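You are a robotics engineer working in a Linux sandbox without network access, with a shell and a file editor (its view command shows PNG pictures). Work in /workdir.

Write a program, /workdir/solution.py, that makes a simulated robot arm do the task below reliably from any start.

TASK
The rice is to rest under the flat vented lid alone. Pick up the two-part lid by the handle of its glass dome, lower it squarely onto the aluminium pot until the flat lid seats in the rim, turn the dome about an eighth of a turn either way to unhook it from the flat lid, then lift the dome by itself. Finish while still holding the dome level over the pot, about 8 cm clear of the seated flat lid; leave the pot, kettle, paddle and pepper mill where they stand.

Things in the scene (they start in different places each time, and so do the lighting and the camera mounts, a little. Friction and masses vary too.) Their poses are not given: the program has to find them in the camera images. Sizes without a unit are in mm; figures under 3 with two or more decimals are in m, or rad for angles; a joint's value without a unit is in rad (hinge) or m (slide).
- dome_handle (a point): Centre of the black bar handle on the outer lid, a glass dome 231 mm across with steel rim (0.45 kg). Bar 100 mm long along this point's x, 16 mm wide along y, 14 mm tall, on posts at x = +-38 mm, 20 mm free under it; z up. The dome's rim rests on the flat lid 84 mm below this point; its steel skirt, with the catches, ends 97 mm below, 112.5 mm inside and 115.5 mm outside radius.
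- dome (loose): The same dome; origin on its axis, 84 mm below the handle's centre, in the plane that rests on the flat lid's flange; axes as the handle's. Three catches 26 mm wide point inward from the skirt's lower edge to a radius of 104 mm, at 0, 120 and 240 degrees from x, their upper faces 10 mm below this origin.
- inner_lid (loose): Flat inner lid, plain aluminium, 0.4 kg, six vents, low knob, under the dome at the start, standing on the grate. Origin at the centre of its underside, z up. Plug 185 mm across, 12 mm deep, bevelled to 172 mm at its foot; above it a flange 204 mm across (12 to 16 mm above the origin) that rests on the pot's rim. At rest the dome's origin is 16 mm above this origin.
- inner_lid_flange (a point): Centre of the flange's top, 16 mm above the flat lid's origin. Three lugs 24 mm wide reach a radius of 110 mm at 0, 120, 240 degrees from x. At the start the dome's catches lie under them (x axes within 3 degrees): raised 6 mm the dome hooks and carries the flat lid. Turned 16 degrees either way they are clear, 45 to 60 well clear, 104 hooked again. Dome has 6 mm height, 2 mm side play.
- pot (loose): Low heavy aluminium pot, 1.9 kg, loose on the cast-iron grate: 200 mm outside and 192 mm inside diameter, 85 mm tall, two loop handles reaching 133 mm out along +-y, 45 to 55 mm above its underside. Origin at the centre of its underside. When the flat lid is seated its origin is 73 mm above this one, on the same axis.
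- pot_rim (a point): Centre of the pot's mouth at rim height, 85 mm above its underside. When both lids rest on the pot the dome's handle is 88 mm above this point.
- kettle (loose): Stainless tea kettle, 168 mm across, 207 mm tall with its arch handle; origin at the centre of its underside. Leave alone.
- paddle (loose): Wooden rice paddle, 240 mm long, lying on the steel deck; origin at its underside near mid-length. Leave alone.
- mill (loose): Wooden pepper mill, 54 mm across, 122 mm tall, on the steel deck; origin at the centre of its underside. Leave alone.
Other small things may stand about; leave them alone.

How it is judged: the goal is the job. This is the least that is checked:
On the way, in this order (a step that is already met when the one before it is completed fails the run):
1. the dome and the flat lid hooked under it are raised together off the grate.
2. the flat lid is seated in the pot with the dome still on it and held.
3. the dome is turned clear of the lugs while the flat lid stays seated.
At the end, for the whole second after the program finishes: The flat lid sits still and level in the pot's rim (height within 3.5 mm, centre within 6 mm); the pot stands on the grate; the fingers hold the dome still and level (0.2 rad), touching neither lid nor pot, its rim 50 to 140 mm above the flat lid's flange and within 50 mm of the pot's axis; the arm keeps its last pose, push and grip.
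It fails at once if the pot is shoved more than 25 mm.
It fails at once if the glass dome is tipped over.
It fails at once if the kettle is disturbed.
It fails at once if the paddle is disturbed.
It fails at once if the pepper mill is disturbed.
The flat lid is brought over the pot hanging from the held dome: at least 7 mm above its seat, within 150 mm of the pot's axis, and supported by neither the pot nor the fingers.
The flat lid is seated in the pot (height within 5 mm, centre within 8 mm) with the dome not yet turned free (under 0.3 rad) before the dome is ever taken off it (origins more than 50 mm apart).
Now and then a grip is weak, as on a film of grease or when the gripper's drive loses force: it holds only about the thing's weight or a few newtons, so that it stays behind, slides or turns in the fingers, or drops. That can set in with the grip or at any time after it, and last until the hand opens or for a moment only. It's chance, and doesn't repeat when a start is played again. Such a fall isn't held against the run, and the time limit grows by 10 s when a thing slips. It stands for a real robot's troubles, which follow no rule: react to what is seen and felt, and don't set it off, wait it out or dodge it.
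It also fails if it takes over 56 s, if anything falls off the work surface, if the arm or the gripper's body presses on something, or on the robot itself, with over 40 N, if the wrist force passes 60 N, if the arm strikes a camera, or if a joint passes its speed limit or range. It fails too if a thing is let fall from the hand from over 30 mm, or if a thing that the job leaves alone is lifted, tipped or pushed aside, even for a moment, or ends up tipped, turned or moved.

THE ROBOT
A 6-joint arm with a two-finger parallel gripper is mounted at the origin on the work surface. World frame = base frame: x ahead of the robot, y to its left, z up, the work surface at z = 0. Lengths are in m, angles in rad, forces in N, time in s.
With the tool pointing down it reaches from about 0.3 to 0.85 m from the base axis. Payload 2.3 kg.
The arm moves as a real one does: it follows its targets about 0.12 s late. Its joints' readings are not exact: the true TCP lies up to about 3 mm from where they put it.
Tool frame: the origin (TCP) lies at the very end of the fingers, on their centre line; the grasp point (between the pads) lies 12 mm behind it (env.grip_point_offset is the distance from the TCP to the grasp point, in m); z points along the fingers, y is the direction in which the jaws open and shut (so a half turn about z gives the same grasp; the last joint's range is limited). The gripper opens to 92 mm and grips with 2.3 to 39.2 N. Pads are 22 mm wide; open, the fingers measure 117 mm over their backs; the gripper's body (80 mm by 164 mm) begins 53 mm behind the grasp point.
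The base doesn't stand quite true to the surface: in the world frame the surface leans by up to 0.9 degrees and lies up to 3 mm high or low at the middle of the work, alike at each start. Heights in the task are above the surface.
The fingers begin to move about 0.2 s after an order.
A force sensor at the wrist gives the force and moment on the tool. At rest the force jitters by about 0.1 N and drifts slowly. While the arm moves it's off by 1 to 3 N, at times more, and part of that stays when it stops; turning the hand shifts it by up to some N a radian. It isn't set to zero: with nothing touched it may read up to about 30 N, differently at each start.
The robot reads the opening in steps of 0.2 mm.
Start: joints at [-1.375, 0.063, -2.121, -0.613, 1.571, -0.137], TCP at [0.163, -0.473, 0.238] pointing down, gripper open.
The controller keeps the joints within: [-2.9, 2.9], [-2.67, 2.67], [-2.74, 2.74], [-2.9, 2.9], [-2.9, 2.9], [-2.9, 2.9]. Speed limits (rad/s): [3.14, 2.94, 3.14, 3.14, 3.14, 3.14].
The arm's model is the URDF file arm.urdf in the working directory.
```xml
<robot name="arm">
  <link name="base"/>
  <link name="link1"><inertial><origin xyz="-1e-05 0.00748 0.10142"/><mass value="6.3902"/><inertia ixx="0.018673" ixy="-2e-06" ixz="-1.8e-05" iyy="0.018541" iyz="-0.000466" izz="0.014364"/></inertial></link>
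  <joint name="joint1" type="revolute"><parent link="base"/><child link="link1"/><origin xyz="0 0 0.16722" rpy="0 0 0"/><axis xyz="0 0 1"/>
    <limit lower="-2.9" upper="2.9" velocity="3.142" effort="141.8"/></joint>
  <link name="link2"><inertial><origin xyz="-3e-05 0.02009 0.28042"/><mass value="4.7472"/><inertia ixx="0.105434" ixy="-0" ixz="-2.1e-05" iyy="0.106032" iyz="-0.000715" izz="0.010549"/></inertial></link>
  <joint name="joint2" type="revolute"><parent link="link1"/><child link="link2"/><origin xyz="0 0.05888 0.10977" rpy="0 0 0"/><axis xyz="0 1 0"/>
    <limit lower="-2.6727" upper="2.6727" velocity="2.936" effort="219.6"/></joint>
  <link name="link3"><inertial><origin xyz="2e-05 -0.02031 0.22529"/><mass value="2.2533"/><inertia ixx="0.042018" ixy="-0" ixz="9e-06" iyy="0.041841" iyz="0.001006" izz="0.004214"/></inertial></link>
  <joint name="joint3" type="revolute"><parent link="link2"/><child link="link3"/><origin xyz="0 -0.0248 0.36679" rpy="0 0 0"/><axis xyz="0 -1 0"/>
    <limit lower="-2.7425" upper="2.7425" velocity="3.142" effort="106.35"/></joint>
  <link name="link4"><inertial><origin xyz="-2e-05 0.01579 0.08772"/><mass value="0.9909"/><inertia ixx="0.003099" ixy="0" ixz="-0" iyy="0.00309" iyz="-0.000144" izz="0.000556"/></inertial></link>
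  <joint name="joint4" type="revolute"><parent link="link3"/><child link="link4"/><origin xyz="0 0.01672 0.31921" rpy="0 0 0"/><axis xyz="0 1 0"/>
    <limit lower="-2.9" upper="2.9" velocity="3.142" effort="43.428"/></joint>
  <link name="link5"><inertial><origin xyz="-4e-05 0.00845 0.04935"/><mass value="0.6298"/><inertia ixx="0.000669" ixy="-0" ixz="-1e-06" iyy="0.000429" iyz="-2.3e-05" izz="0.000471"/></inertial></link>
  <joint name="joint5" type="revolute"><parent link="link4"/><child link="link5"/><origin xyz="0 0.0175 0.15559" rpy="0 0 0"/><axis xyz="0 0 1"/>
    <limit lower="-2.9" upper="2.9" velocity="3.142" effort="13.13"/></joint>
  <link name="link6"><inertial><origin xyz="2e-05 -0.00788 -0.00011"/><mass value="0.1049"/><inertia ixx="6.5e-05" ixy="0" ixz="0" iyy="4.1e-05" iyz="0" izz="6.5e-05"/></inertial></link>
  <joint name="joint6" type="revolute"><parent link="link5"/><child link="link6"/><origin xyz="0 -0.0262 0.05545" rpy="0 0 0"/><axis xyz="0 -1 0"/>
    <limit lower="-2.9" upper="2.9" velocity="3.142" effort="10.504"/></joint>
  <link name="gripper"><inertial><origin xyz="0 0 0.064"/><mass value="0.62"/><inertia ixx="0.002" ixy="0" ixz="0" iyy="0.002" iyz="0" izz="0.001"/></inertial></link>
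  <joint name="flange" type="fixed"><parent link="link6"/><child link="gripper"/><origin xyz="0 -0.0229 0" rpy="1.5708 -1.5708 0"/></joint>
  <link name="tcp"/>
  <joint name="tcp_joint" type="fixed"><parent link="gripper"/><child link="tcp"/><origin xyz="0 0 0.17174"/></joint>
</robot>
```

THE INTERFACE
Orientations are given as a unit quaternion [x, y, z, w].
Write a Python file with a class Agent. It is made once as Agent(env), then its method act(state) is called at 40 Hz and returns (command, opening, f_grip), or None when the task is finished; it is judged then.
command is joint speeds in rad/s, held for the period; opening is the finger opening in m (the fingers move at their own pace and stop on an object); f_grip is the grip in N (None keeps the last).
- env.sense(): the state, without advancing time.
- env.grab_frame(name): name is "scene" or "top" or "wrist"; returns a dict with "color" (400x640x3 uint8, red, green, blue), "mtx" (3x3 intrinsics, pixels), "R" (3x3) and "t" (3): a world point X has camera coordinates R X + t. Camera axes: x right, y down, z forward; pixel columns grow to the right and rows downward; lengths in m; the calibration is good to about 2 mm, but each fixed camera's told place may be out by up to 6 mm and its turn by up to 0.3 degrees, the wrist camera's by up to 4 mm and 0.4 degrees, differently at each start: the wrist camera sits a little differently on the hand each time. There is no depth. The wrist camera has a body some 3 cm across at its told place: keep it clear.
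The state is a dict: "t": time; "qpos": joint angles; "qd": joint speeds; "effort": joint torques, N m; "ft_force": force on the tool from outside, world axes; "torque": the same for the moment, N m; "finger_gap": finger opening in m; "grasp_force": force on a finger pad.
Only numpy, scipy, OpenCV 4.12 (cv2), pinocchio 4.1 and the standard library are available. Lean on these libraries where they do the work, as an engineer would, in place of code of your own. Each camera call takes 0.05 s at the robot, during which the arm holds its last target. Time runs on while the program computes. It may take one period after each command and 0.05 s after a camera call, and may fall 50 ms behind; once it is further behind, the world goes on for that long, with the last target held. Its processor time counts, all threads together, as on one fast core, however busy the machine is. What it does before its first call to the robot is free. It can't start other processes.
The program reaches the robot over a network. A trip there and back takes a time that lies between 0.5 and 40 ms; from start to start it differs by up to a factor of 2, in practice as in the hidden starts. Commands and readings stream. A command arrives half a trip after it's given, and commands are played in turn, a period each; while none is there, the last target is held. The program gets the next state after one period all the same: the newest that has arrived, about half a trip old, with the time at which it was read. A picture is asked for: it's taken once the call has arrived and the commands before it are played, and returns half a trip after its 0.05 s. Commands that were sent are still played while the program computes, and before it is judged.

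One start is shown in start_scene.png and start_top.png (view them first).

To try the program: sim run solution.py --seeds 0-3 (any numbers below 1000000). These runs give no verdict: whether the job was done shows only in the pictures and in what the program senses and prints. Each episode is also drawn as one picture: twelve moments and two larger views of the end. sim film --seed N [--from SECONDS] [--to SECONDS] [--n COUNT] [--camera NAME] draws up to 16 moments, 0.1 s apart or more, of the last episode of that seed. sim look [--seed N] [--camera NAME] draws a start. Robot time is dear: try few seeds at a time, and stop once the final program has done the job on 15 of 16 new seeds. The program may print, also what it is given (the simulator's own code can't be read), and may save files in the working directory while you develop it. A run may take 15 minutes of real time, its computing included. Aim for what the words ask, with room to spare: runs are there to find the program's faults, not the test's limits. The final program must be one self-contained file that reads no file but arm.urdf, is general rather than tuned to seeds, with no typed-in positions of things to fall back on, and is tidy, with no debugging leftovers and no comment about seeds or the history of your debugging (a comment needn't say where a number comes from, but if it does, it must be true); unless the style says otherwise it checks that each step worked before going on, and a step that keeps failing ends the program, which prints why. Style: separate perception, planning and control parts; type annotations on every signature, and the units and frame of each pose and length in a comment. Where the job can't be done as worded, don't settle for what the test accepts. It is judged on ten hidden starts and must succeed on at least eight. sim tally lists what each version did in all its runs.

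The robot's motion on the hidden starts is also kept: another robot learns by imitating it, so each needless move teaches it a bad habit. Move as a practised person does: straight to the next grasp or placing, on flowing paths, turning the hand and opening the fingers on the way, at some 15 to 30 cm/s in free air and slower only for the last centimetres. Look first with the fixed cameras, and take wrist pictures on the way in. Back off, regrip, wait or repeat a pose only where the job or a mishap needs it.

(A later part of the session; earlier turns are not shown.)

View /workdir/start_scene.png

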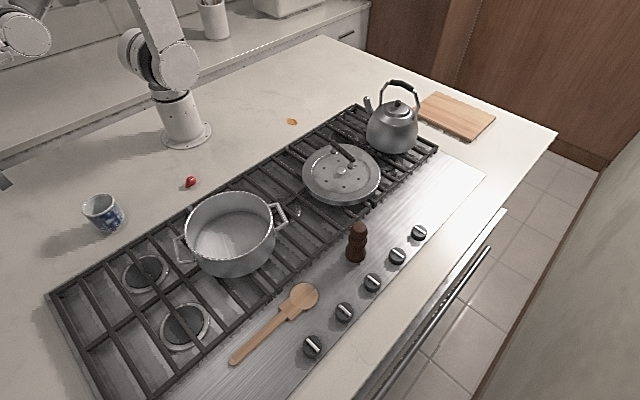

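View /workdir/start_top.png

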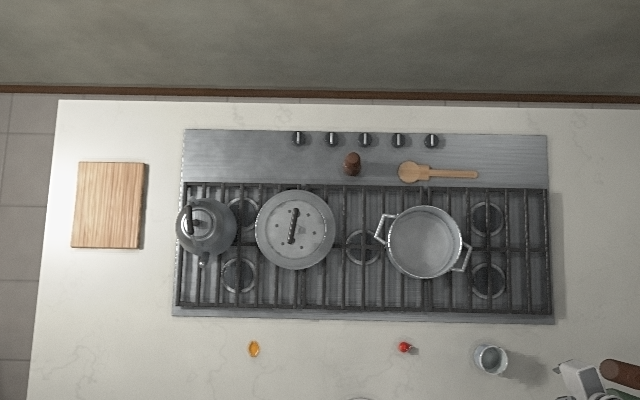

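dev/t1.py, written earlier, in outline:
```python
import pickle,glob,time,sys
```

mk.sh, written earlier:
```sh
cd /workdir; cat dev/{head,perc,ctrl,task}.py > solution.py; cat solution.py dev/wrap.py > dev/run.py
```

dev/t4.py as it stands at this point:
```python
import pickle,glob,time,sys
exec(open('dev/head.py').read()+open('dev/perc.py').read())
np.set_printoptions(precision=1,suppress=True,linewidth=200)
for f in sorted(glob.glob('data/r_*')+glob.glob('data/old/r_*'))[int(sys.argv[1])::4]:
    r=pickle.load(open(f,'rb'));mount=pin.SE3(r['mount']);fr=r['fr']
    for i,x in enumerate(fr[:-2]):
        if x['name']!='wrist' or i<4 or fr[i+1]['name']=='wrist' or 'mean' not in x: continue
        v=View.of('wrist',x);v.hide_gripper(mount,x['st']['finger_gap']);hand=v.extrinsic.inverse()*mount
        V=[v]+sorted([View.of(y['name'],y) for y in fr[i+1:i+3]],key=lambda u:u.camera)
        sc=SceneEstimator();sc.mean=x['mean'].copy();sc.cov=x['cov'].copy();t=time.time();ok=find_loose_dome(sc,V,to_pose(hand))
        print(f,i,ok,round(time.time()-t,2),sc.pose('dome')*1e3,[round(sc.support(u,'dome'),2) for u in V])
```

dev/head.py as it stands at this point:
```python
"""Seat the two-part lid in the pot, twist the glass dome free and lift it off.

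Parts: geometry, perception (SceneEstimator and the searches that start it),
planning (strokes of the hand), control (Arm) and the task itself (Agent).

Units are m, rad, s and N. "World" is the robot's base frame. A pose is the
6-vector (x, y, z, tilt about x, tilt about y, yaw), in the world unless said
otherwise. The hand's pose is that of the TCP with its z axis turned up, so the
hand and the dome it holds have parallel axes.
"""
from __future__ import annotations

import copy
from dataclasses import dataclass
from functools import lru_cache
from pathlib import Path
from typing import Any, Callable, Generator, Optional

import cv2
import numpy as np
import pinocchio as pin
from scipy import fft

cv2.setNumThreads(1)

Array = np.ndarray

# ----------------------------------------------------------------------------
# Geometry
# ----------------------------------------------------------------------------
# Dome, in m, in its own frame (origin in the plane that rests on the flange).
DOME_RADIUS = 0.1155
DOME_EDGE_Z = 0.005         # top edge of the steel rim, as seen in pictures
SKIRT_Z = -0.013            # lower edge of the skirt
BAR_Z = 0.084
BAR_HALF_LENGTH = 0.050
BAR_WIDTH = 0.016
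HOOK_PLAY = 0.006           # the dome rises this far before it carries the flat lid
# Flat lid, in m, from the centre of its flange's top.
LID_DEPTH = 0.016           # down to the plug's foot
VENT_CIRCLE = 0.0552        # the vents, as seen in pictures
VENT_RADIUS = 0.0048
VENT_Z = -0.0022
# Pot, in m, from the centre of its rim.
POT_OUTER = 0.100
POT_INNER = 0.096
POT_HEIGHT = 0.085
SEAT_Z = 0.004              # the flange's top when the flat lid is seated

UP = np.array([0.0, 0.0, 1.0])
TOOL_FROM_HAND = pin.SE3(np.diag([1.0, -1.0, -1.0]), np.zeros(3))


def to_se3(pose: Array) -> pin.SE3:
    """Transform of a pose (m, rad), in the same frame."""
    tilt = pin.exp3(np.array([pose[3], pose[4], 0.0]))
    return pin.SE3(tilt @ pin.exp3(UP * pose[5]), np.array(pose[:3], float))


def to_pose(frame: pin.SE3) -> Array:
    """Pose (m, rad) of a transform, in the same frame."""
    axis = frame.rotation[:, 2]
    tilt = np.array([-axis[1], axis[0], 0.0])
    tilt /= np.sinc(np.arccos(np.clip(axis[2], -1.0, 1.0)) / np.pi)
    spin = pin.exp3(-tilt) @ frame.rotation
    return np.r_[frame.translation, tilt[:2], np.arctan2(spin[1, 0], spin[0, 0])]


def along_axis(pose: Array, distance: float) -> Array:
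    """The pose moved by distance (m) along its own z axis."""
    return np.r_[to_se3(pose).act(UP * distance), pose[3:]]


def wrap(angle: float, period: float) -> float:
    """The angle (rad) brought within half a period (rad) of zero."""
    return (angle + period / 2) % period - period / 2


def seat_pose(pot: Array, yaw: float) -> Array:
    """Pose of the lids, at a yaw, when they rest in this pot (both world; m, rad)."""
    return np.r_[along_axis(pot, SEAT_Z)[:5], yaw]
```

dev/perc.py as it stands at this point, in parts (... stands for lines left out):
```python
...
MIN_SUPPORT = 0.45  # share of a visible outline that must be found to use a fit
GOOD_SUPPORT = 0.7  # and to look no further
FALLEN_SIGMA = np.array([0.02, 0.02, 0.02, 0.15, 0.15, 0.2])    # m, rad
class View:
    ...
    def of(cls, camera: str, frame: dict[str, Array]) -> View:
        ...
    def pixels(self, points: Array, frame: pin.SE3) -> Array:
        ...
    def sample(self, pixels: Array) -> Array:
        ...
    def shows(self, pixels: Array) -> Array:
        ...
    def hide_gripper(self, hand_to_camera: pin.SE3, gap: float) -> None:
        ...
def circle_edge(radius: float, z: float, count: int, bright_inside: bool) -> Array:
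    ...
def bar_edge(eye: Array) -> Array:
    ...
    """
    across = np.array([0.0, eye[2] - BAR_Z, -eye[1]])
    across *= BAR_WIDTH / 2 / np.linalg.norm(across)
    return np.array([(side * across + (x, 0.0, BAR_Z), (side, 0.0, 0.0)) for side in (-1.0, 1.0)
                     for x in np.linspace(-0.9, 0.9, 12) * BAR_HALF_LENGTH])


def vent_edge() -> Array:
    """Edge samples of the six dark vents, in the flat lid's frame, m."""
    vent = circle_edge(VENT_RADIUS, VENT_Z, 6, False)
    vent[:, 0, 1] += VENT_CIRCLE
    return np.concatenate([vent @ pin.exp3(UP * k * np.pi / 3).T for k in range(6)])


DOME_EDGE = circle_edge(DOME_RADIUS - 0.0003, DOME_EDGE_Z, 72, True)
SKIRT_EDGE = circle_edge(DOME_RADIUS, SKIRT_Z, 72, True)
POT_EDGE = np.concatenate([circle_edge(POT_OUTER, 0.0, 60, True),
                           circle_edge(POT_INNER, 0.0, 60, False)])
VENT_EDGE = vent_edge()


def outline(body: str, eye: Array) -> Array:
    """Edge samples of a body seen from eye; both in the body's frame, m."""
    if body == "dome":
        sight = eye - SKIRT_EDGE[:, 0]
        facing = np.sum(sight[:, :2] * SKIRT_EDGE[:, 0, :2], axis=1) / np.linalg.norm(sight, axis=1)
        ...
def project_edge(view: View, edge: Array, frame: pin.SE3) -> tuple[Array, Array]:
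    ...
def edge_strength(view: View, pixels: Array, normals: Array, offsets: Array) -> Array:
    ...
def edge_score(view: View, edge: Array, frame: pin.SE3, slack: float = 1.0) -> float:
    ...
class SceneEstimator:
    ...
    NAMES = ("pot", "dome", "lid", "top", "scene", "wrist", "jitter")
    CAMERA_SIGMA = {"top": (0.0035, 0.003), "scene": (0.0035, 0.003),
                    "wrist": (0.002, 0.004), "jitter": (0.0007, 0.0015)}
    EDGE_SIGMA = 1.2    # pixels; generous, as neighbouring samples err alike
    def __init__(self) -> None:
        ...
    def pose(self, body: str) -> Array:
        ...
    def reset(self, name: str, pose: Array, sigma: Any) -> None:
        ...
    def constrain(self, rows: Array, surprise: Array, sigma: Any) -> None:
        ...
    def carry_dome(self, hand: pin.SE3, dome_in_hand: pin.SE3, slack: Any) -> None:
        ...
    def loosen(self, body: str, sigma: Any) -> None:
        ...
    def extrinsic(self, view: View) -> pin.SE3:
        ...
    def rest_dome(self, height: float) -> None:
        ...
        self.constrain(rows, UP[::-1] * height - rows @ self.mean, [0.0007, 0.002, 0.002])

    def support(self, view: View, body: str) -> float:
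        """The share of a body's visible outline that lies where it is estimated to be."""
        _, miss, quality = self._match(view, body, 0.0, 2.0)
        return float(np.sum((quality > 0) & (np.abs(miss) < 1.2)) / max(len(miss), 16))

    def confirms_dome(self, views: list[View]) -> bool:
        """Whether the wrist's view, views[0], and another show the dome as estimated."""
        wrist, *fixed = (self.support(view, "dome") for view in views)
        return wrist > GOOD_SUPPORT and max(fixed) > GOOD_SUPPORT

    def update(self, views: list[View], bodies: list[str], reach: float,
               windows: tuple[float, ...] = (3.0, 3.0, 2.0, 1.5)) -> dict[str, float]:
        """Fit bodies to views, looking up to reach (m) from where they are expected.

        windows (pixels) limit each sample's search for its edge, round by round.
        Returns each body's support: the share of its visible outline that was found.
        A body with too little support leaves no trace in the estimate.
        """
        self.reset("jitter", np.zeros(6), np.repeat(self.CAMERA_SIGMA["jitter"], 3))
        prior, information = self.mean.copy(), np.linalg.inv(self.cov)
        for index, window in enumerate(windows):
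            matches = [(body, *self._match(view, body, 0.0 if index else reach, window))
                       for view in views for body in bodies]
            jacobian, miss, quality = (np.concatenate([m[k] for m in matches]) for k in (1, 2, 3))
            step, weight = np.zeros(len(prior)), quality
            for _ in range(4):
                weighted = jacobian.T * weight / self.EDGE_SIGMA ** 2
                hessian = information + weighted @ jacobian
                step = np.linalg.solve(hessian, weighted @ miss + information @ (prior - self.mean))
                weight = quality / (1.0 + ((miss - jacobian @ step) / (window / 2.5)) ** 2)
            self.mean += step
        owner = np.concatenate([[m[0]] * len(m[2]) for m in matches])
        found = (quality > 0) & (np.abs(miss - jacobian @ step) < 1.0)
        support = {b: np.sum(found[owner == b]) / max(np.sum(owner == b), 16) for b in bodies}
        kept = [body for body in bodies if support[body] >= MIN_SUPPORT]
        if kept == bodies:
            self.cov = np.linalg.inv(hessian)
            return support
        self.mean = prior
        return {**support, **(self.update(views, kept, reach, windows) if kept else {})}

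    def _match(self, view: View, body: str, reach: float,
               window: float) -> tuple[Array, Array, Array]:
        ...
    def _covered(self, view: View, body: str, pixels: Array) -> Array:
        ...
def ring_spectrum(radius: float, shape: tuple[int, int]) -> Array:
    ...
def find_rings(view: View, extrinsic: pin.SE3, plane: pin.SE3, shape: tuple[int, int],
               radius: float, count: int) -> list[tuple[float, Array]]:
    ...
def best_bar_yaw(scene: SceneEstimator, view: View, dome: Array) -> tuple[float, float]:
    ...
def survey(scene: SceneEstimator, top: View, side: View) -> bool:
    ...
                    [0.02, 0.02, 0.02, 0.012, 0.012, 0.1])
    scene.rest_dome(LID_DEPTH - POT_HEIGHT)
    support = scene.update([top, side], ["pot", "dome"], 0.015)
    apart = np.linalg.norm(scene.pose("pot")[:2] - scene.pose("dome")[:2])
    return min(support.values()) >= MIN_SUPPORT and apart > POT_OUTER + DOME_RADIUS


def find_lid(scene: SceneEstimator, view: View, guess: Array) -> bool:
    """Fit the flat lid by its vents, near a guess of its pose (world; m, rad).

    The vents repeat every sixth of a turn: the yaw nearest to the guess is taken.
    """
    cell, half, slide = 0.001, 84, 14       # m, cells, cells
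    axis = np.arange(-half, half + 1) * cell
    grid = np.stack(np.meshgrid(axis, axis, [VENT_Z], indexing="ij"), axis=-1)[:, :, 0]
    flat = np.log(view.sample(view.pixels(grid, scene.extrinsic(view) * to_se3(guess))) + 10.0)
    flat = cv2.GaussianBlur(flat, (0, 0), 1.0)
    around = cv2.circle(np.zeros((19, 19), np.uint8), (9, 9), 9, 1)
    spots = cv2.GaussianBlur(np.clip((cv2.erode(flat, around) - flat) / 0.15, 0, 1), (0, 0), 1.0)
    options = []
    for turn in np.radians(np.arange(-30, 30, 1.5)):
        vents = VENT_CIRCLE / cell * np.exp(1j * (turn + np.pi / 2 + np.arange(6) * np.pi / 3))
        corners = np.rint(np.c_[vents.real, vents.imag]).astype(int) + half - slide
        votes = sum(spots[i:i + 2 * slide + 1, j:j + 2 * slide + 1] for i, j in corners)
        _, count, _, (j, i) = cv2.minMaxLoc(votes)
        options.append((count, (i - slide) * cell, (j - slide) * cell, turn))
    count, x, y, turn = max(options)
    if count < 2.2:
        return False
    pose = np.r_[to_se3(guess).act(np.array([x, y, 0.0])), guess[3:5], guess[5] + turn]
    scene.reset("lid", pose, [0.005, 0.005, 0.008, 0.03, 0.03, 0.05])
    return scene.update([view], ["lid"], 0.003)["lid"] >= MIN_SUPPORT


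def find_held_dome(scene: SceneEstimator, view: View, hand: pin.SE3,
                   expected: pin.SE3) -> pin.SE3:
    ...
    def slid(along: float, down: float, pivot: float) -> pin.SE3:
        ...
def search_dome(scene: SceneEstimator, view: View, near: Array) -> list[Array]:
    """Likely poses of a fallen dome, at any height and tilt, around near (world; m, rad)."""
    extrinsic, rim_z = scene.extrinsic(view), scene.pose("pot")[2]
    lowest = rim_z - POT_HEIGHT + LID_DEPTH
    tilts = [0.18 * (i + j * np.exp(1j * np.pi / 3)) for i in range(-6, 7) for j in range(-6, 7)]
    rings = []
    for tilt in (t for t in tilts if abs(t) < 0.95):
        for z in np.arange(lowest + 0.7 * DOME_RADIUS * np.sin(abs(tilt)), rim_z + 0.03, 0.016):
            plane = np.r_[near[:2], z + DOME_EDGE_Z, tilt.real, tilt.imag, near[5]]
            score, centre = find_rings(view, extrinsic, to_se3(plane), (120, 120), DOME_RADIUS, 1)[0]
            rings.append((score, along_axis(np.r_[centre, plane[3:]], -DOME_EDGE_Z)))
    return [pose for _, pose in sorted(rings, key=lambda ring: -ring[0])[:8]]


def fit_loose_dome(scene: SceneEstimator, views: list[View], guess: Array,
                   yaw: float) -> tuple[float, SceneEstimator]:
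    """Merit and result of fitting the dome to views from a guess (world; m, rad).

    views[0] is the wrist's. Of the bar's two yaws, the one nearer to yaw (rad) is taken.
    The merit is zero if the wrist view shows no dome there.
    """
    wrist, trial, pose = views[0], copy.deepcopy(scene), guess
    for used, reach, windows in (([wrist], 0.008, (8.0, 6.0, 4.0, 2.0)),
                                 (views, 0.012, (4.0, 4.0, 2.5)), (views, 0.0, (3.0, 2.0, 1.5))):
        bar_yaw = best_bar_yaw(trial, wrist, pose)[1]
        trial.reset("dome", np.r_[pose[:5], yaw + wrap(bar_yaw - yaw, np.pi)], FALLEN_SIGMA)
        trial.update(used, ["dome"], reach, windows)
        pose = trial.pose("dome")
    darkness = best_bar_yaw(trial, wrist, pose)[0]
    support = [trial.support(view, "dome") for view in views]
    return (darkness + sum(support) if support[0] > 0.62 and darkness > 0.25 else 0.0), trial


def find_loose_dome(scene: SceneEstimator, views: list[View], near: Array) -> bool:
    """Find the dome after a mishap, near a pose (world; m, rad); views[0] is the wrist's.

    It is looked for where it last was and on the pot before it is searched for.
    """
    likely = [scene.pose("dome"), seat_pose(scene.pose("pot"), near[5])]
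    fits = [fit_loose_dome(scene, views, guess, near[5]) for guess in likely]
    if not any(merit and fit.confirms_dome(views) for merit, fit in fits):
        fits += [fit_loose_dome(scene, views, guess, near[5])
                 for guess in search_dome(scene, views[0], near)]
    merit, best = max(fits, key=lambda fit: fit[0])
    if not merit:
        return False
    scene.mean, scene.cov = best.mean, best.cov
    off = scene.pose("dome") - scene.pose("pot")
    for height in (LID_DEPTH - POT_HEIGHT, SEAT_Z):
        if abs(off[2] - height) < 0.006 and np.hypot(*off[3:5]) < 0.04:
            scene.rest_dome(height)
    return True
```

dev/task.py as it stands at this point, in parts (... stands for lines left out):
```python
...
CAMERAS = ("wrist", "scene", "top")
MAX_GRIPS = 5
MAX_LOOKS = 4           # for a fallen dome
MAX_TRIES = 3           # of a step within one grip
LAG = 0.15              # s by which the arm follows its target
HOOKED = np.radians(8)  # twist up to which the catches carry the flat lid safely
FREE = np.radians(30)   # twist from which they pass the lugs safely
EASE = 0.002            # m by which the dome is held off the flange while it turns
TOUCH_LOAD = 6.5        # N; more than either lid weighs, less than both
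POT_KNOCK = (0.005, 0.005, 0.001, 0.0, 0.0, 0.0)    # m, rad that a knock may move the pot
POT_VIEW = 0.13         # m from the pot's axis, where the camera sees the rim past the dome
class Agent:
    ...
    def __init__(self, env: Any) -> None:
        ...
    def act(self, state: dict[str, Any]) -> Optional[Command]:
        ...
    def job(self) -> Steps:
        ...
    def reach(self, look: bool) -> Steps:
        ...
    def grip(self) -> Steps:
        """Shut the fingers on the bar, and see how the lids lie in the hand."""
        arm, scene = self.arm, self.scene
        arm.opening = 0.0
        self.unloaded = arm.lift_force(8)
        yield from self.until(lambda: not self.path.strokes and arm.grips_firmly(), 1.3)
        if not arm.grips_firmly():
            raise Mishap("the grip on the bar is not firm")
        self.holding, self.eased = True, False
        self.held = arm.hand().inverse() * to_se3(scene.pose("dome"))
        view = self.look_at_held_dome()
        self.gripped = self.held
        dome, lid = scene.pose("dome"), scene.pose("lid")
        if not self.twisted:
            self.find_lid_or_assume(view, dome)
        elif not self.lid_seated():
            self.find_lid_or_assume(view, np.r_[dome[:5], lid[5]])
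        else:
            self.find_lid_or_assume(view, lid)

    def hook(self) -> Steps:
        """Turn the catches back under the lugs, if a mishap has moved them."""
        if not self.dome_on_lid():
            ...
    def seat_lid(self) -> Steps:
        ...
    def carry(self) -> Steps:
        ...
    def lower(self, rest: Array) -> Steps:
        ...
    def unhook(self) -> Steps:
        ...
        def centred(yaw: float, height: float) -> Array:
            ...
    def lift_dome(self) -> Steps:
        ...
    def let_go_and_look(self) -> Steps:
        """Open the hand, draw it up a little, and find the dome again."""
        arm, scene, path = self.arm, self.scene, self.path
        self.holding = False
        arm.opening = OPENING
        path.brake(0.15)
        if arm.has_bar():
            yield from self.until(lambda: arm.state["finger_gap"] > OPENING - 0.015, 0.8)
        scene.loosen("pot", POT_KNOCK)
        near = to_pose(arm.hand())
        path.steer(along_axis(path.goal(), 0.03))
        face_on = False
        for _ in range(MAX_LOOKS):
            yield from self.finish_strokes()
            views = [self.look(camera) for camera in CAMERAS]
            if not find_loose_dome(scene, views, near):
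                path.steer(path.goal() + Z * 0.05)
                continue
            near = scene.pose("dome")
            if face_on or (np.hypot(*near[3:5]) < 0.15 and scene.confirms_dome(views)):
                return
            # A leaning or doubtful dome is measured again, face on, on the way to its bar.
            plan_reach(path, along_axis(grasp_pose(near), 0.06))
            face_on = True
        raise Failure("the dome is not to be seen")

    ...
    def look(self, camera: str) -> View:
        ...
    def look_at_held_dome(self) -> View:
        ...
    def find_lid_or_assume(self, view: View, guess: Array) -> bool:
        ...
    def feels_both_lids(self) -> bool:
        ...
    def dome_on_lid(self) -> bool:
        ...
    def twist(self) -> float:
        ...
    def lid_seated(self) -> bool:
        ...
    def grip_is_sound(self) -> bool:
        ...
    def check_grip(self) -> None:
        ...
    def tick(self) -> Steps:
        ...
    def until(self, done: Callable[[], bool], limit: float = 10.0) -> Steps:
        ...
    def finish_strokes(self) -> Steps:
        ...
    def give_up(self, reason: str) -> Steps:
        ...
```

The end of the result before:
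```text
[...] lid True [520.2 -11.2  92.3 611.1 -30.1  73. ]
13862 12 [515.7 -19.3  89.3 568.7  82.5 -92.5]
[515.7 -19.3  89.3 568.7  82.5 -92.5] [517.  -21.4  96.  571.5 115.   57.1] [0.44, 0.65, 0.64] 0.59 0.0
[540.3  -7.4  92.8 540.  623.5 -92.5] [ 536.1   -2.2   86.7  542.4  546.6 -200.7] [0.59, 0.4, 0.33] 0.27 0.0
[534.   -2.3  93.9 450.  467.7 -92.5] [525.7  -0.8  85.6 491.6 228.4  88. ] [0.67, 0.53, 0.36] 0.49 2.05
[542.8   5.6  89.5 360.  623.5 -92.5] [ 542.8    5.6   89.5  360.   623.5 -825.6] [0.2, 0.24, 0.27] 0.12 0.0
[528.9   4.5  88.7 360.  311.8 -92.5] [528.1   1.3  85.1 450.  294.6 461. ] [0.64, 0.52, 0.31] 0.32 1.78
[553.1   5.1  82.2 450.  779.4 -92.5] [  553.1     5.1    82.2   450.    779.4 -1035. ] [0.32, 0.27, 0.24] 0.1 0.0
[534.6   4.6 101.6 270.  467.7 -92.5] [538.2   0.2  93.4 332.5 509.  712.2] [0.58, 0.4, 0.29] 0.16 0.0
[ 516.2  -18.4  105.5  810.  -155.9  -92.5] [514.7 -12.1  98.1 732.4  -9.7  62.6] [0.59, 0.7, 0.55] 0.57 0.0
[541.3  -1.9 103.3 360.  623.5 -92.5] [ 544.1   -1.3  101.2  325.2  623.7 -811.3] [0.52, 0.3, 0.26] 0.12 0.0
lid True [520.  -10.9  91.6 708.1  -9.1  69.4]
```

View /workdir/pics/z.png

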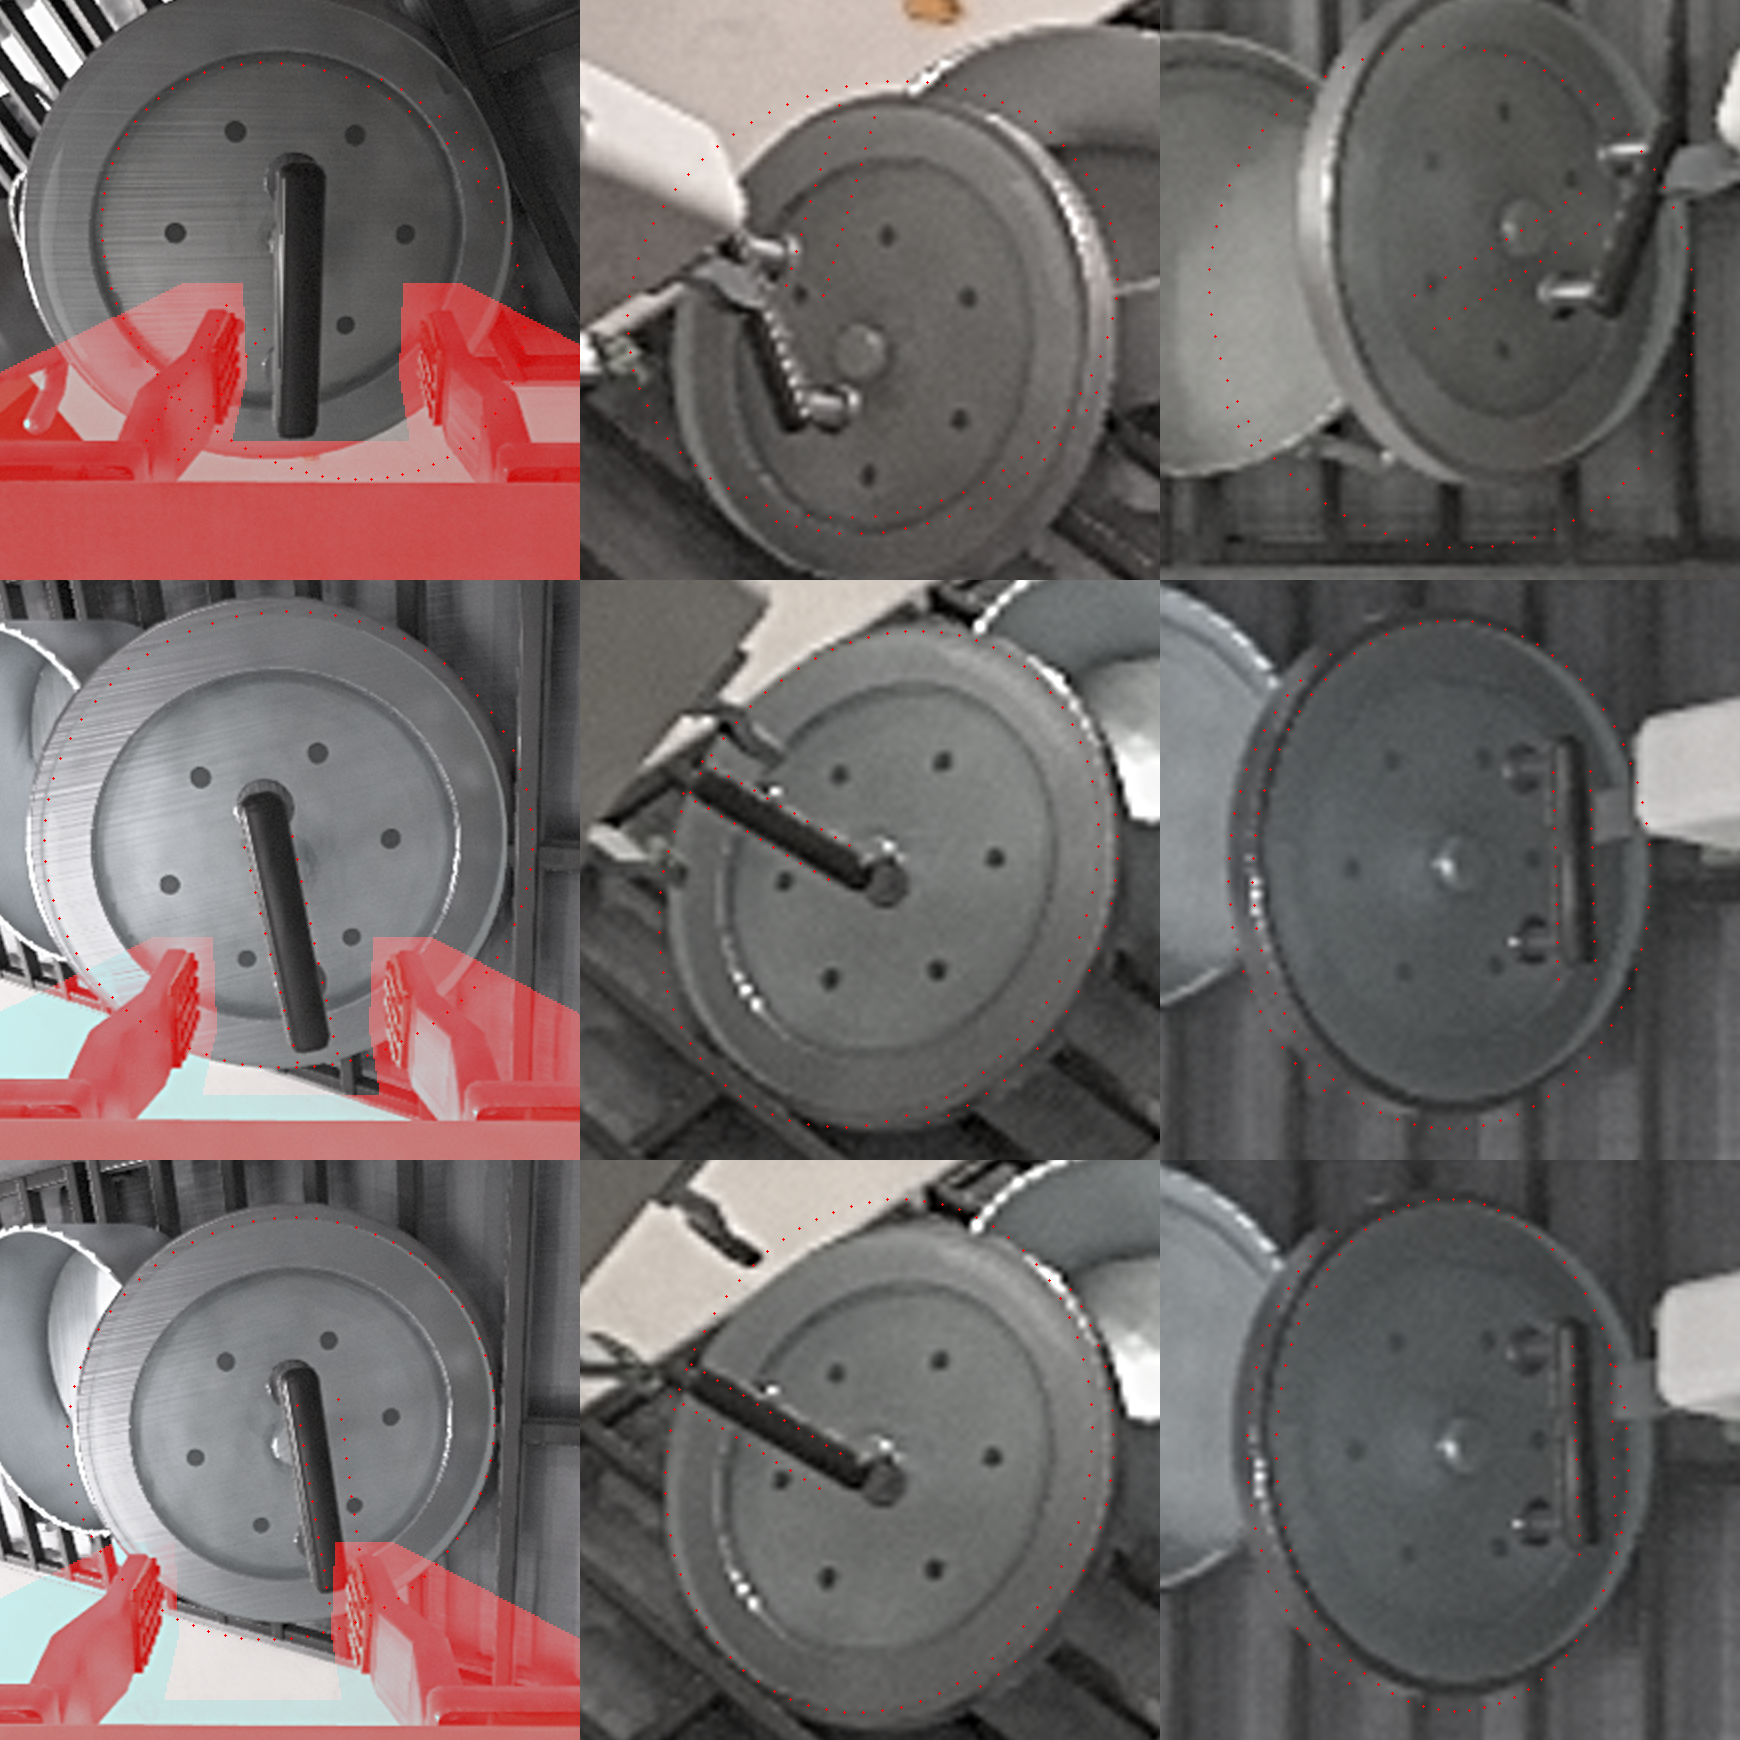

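```bash
cd /workdir; cat > dev/t6.py <<'E'
import pickle,sys
sys.path.insert(0,'dev')
from t1 import *
r=pickle.load(open('data/r_13862.pkl','rb'));mount=pin.SE3(r['mount']);fr=r['fr'];o=[]
for i in (15,16,18):
    x=fr[i];v=View.of('wrist',x);sc=SceneEstimator();sc.mean=fr[i+1]['mean'];print(sc.pose('wrist'));o.append(draw(sc,v,x['color'],['dome','lid','pot'])[50:680,300:1000])
cv2.imwrite('pics/z.png',np.hstack(o))
E
python dev/t6.py
```

View /workdir/pics/z.png

```text
[ 0.      0.0006  0.0011 -0.0008 -0.0013  0.0022]
[-0.0003  0.0003  0.001  -0.0007 -0.0017  0.0024]
[-0.0005  0.0003  0.001  -0.0008 -0.0022  0.0027]
```

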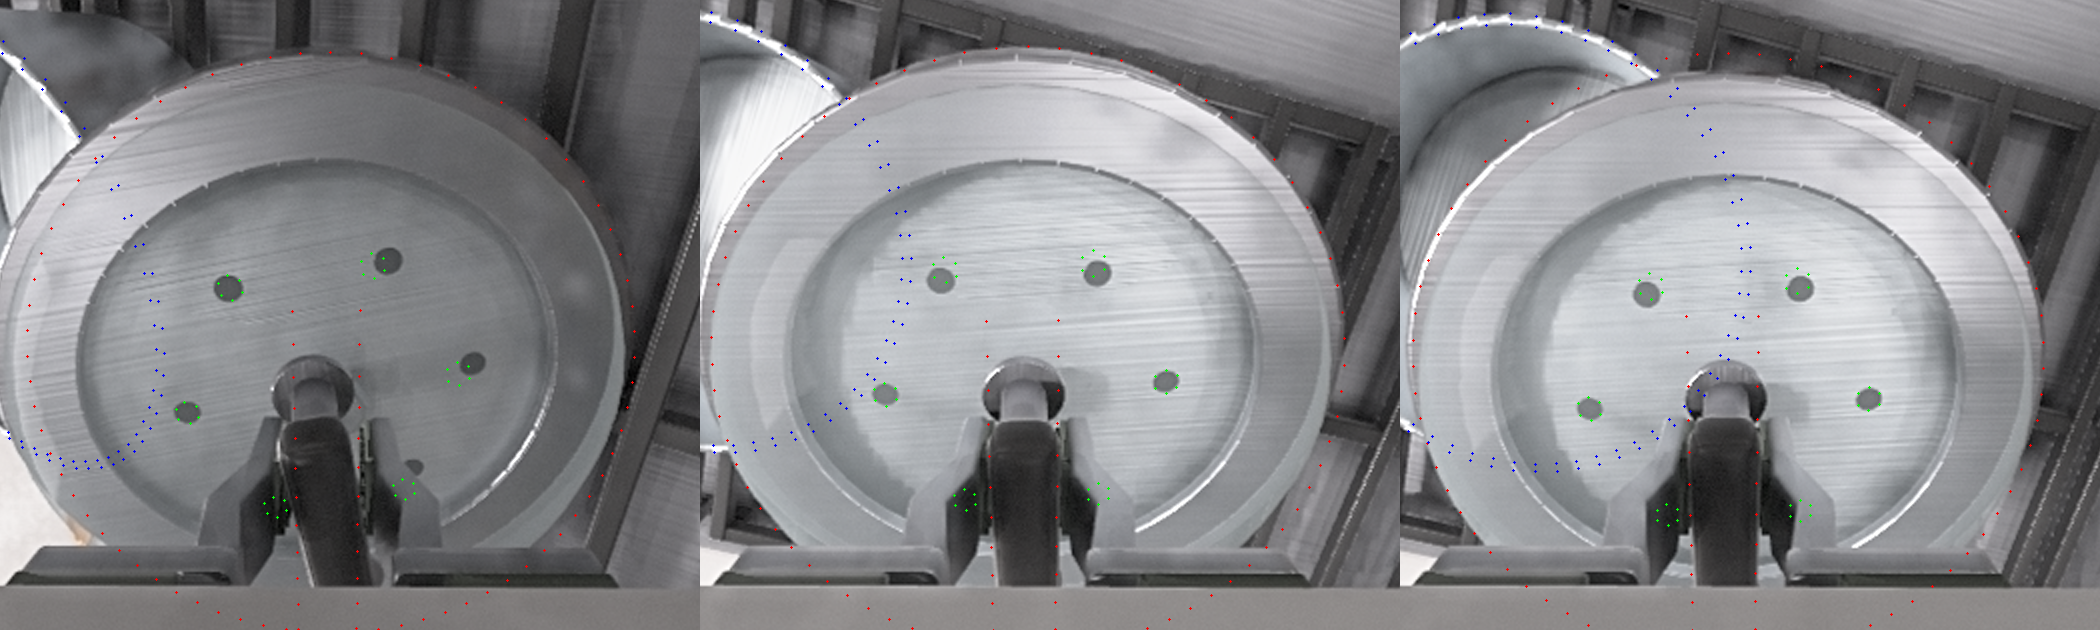

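```bash
cd /workdir; python - <<'E'
def rep(s,a,b):
    assert s.count(a)==1,a
    return s.replace(a,b)
def cut(s,a,b,new):
    i=s.index(a);j=s.index(b,i);return s[:i]+new+s[j:]
s=open('dev/head.py').read()
s=rep(s,"from pathlib","from itertools import permutations\nfrom pathlib")
open('dev/head.py','w').write(s)
s=open('dev/perc.py').read()
s=cut(s,"def vent_edge","DOME_EDGE = circle","")
s=rep(s,"VENT_EDGE = vent_edge()\n","""VENTS = circle_edge(VENT_CIRCLE, VENT_Z, 6, False)[:, 0, [1, 0, 2]]     # centres, in turn
VENT_EDGE = np.concatenate([circle_edge(VENT_RADIUS, 0.0, 6, False) + (vent, np.zeros(3))
                            for vent in VENTS])
""")
s=rep(s,"def find_lid(",'''def dark_spots(gray: Array, radius: int) -> Array:
    """How much (0..1) each pixel is darker than all of a circle of radius (pixels) about it."""
    level = cv2.GaussianBlur(np.log(gray + 10.0), (0, 0), 1.0)
    around = cv2.circle(np.zeros((2 * radius + 1,) * 2, np.uint8), (radius, radius), radius, 1)
    return np.clip((cv2.erode(level, around) - level) / 0.15, 0.0, 1.0)


def find_lid(''')
s=cut(s,"    flat = np.log(view.sample(view.pixels(grid, scene","    options = []",'''    flat = view.sample(view.pixels(grid, scene.extrinsic(view) * to_se3(guess)))
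    spots = cv2.GaussianBlur(dark_spots(flat, 9), (0, 0), 1.0)
''')
s=rep(s,"""        vents = VENT_CIRCLE / cell * np.exp(1j * (turn + np.pi / 2 + np.arange(6) * np.pi / 3))
        corners = np.rint(np.c_[vents.real, vents.imag]).astype(int) + half - slide
""","""        vents = VENTS @ pin.exp3(UP * turn).T
        corners = np.rint(vents[:, :2] / cell).astype(int) + half - slide
""")
s=rep(s,"def fit_loose_dome(",'''def search_lid(scene: SceneEstimator, view: View) -> list[Array]:
    """Likely poses (world; m, rad) of the flat lid, from hexagons of dark spots in a wrist view."""
    spots = ((dark_spots(view.gray, 8) > 0.6) & (view.hidden == 0)).astype(np.uint8)
    _, _, stats, centres = cv2.connectedComponentsWithStats(spots)
    largest = 1 + np.argsort(-stats[1:, cv2.CC_STAT_AREA])[:24]
    centres = centres[largest[stats[largest, cv2.CC_STAT_AREA] >= 8]]
    to_world, found = scene.extrinsic(view).inverse(), []
    for trio in permutations(centres, 3):
        sides = np.diff(trio, axis=0)
        if not np.all(np.abs(np.hypot(*sides.T) - 55) < 40) or np.linalg.det(sides) < 200:
            continue
        _, turns, shifts = cv2.solveP3P(VENTS[:3], np.array(trio), view.mtx, None, cv2.SOLVEPNP_AP3P)
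        for turn, shift in zip(turns, shifts):
            frame = pin.SE3(pin.exp3(turn.ravel()), shift.ravel())
            misses = np.linalg.norm(view.pixels(VENTS, frame)[:, None] - centres, axis=2).min(axis=1)
            pose = to_pose(to_world * frame)
            if (np.sum(misses < 4) >= 4 and np.hypot(*pose[3:5]) < 1.1
                    and abs(pose[2] - scene.pose("pot")[2]) < POT_HEIGHT + 0.02):
                found.append((np.minimum(misses, 4).sum(), pose))
    return [pose for _, pose in sorted(found, key=lambda option: option[0])[:6]]


def fit_dome_by_vents(scene: SceneEstimator, views: list[View], yaw: float) -> bool:
    """Find the flat lid by its vents and then the dome on it; views[0] is the wrist's.

    The vents stay plain when a leaning dome's rim is lost in shade. Of the bar's two yaws,
    the one nearer to yaw (rad) is taken.
    """
    fits = []
    for guess in search_lid(scene, views[0]):
        trial = copy.deepcopy(scene)
        trial.reset("lid", guess, FALLEN_SIGMA)
        if trial.update(views, ["lid"], 0.012)["lid"] >= MIN_SUPPORT:
            fits.append((sum(trial.support(view, "lid") for view in views), trial))
    if not fits:
        return False
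    trial = max(fits, key=lambda fit: fit[0])[1]
    dome = np.r_[along_axis(trial.pose("lid"), 0.001)[:5], yaw]
    darkness, dome[5] = best_bar_yaw(trial, views[0], dome)
    if darkness < 0.25 or trial.support(views[0], "lid") < GOOD_SUPPORT:
        return False
    trial.reset("dome", dome, [0.002, 0.002, 0.002, 0.005, 0.005, 0.05])
    trial.update(views, ["dome"], 0.005)
    scene.mean, scene.cov = trial.mean, trial.cov
    return True


def fit_loose_dome(''')
s=s[:s.index("def find_loose_dome")]+'''def find_loose_dome(scene: SceneEstimator, views: list[View], near: Array, hooked: bool) -> bool:
    """Find the dome after a mishap, near a pose (world; m, rad); views[0] is the wrist's.

    hooked says that the flat lid must be in it. Otherwise, or if the vents do not show, the
    rim is looked for where it last was and on the pot, and then searched for.
    """
    if not (hooked and fit_dome_by_vents(scene, views, near[5])):
        likely = [scene.pose("dome"), seat_pose(scene.pose("pot"), near[5])]
        fits = [fit_loose_dome(scene, views, guess, near[5]) for guess in likely]
        if not any(merit for merit, _ in fits):
            fits += [fit_loose_dome(scene, views, guess, near[5])
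                     for guess in search_dome(scene, views[0], near)]
        merit, best = max(fits, key=lambda fit: fit[0])
        if not merit:
            return False
        scene.mean, scene.cov = best.mean, best.cov
    off = scene.pose("dome") - scene.pose("pot")
    for height in (LID_DEPTH - POT_HEIGHT, SEAT_Z):
        if abs(off[2] - height) < 0.006 and np.hypot(*off[3:5]) < 0.03:
            scene.rest_dome(height)
    return True


'''
s=cut(s,"    def confirms_dome","    def update(self, views","")
s=rep(s,"The merit is zero if the wrist view shows no dome there.","The merit is zero unless the wrist and a fixed camera both show the dome there.")
s=rep(s,"    return (darkness + sum(support) if support[0] > 0.62 and darkness > 0.25 else 0.0), trial","    shown = min(support[0], max(support[1:])) > GOOD_SUPPORT and darkness > 0.25\n    return shown * (darkness + sum(support)), trial")
s=rep(s,"abs(t) < 0.95","abs(t) < 0.6")
s=rep(s,"range(-6, 7) for j in range(-6, 7)","range(-4, 5) for j in range(-4, 5)")
open('dev/perc.py','w').write(s)
s=open('dev/task.py').read()
s=rep(s,"find_loose_dome(scene, views, near)","find_loose_dome(scene, views, near, hooked=not self.twisted)")
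s=rep(s,"(np.hypot(*near[3:5]) < 0.15 and scene.confirms_dome(views))","np.hypot(*near[3:5]) < 0.15")
s=rep(s,"A leaning or doubtful dome","A leaning dome")
s=cut(s,"        if not self.twisted:\n            self.find_lid_or","    def hook(",'''        if not self.twisted:
            lid = dome
        elif not self.lid_seated():
            lid = np.r_[dome[:5], lid[5]]
        centred = (self.find_lid_or_assume(view, lid)
                   and np.linalg.norm((scene.pose("lid") - dome)[:3]) < 0.007)
        if not centred and scene.support(view, "dome") < 0.6:
            raise Mishap("the dome does not lie in the hand as planned")

''')
open('dev/task.py','w').write(s)
s=open('dev/t4.py').read()
s=s.replace("to_pose(hand))","to_pose(hand),True)").replace("for u in V])","for u in V],sc.pose('lid')*1e3,[round(sc.support(u,'lid'),2) for u in V])").replace("sc.cov=x['cov'].copy();","sc.cov=x['cov'].copy();sc.mean[12:18]=0;")
open('dev/t4.py','w').write(s)
E
bash dev/mk.sh; for i in 0 1 2 3; do OMP_NUM_THREADS=1 python dev/t4.py $i > data/t$i.txt & done; wait; sort data/t?.txt
```

```text
data/old/r_20370.pkl 6 True 0.77 [ 495.9 -194.8  123.2   -4.2    1.9 -495.9] [0.97, 0.86, 0.72] [ 495.9 -195.2  124.4   -5.4    0.   590.4] [1.0, 1.0, 0.72]
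data/old/r_29724.pkl 9 True 0.48 [ 557.1  156.8  117.2   -7.1    5.9 1245.6] [0.93, 0.81, 0.7] [ 558.9  156.8  117.4  -11.     1.8 1459.5] [1.0, 0.94, 0.77]
data/old/r_32887.pkl 5 True 0.38 [ 515.5 -193.5   50.7   -7.     7.2 -182.3] [0.97, 0.91, 0.71] [  517.   -197.4    51.3    -7.4     6.9 -1234.1] [1.0, 1.0, 0.73]
data/old/r_36858.pkl 7 True 0.18 [ 467.7 -142.   123.9   -7.8    1.7 -636.1] [0.97, 0.71, 0.75] [ 468.7 -143.4  125.2   -8.6    0.8 -597.6] [1.0, 1.0, 0.58]
data/old/r_40854.pkl 5 True 1.49 [515.7 110.4  47.6  -5.1  10.3 755.5] [1.0, 0.87, 0.7] [ 0.  -0.1  0.1 -0.5 -0.3 -0. ] [0.0, 0.5, 0.0]
data/old/r_49826.pkl 8 True 0.32 [ 524.8 -171.2  122.6   -5.2    5.  1076.4] [0.94, 0.86, 0.77] [ 525.  -172.7  123.7   -4.3    5.3  261.8] [1.0, 1.0, 0.63]
data/old/r_56028.pkl 12 True 0.47 [ 478.7   29.7   93.1  796.1   11.5 -490. ] [0.24, 0.54, 0.34] [ 478.7   30.5   92.4  796.1   11.5 1527.1] [1.0, 1.0, 0.56]
data/old/r_56028.pkl 6 True 0.87 [ 478.7   29.9   92.6  796.2   12.9 -595. ] [0.14, 0.53, 0.28] [478.7  30.7  91.9 796.2  12.9 477.3] [1.0, 1.0, 0.6]
data/old/r_56028.pkl 9 True 0.62 [ 478.6   29.9   92.7  795.1   12.6 -542.6] [0.19, 0.54, 0.26] [  478.6    30.6    92.    795.1    12.6 -2661.4] [1.0, 1.0, 0.63]
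data/old/r_64116.pkl 8 True 0.29 [ 524.9 -208.8  122.1   -8.1    7.7 1270.6] [1.0, 0.91, 0.76] [ 524.3 -208.7  123.2  -11.2    7.1 -621.3] [1.0, 1.0, 0.76]
data/old/r_70600.pkl 5 True 1.63 [ 513.4    2.2   74.4  375.3   17.7 -203.9] [0.79, 0.96, 0.59] [ 0.7  0.2 -0.3  2.1 -0.6  0.8] [0.0, 0.42, 0.0]
data/old/r_70600.pkl 8 True 1.6 [ 513.8    1.7   74.   369.8   14.5 -201.5] [0.76, 0.95, 0.6] [ 0.8  0.2 -0.1  1.8 -0.6  0.5] [0.0, 0.39, 0.0]
data/old/r_88185.pkl 6 True 0.22 [538.  -65.2 134.2  -3.4   3.5 453.3] [1.0, 0.84, 0.75] [  538.    -63.6   135.1    -8.7     0.6 -1594.3] [1.0, 1.0, 0.77]
data/r_13862.pkl 12 True 0.93 [520.6 -10.6  92.4 643.2  -3.7  65.9] [0.8, 0.75, 0.48] [519.2 -12.   93.  640.2  -2.1  79.7] [1.0, 1.0, 1.0]
data/r_13862.pkl 6 False 1.78 [516.7   3.7 153.4 -11.   22.6  84. ] [0.38, 0.2, 0.23] [0. 0. 0. 0. 0. 0.] [0.0, 0.28, 0.0]
data/r_13862.pkl 9 True 0.82 [520.8 -11.3  93.  640.4  -0.3  78.4] [0.75, 0.77, 0.49] [  519.2   -11.9    92.3   641.7    -2.6 -2015.7] [1.0, 1.0, 1.0]
data/r_16305.pkl 6 True 0.61 [ 549.8 -125.2  134.    35.9    9.9  143.9] [0.97, 0.89, 0.74] [ 549.9 -127.   135.1   28.9    9.2 -935.3] [1.0, 1.0, 0.73]
data/r_56028.pkl 12 True 0.79 [ 481.8   30.8   93.3  791.7   27.5 -571.2] [0.42, 0.51, 0.7] [ 478.1   30.5   94.   790.7   27.7 -569.1] [0.73, 1.0, 0.91]
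data/r_56028.pkl 15 True 0.59 [ 482.4   31.5   96.6  801.1   15.8 -595.1] [0.59, 0.47, 0.66] [478.4  30.2  93.4 799.9  15.4 483.1] [0.92, 1.0, 0.88]
data/r_56028.pkl 6 True 0.89 [ 478.9   29.9   92.7  793.8   13.1 -587.4] [0.15, 0.57, 0.26] [478.9  30.6  92.  793.8  13.1 478.6] [1.0, 1.0, 0.57]
data/r_56028.pkl 9 True 0.71 [ 482.4   30.6   95.2  807.6   18.9 -564.3] [0.53, 0.5, 0.64] [ 478.5   30.5   94.2  804.5   21.  -562.3] [0.73, 1.0, 0.86]
```

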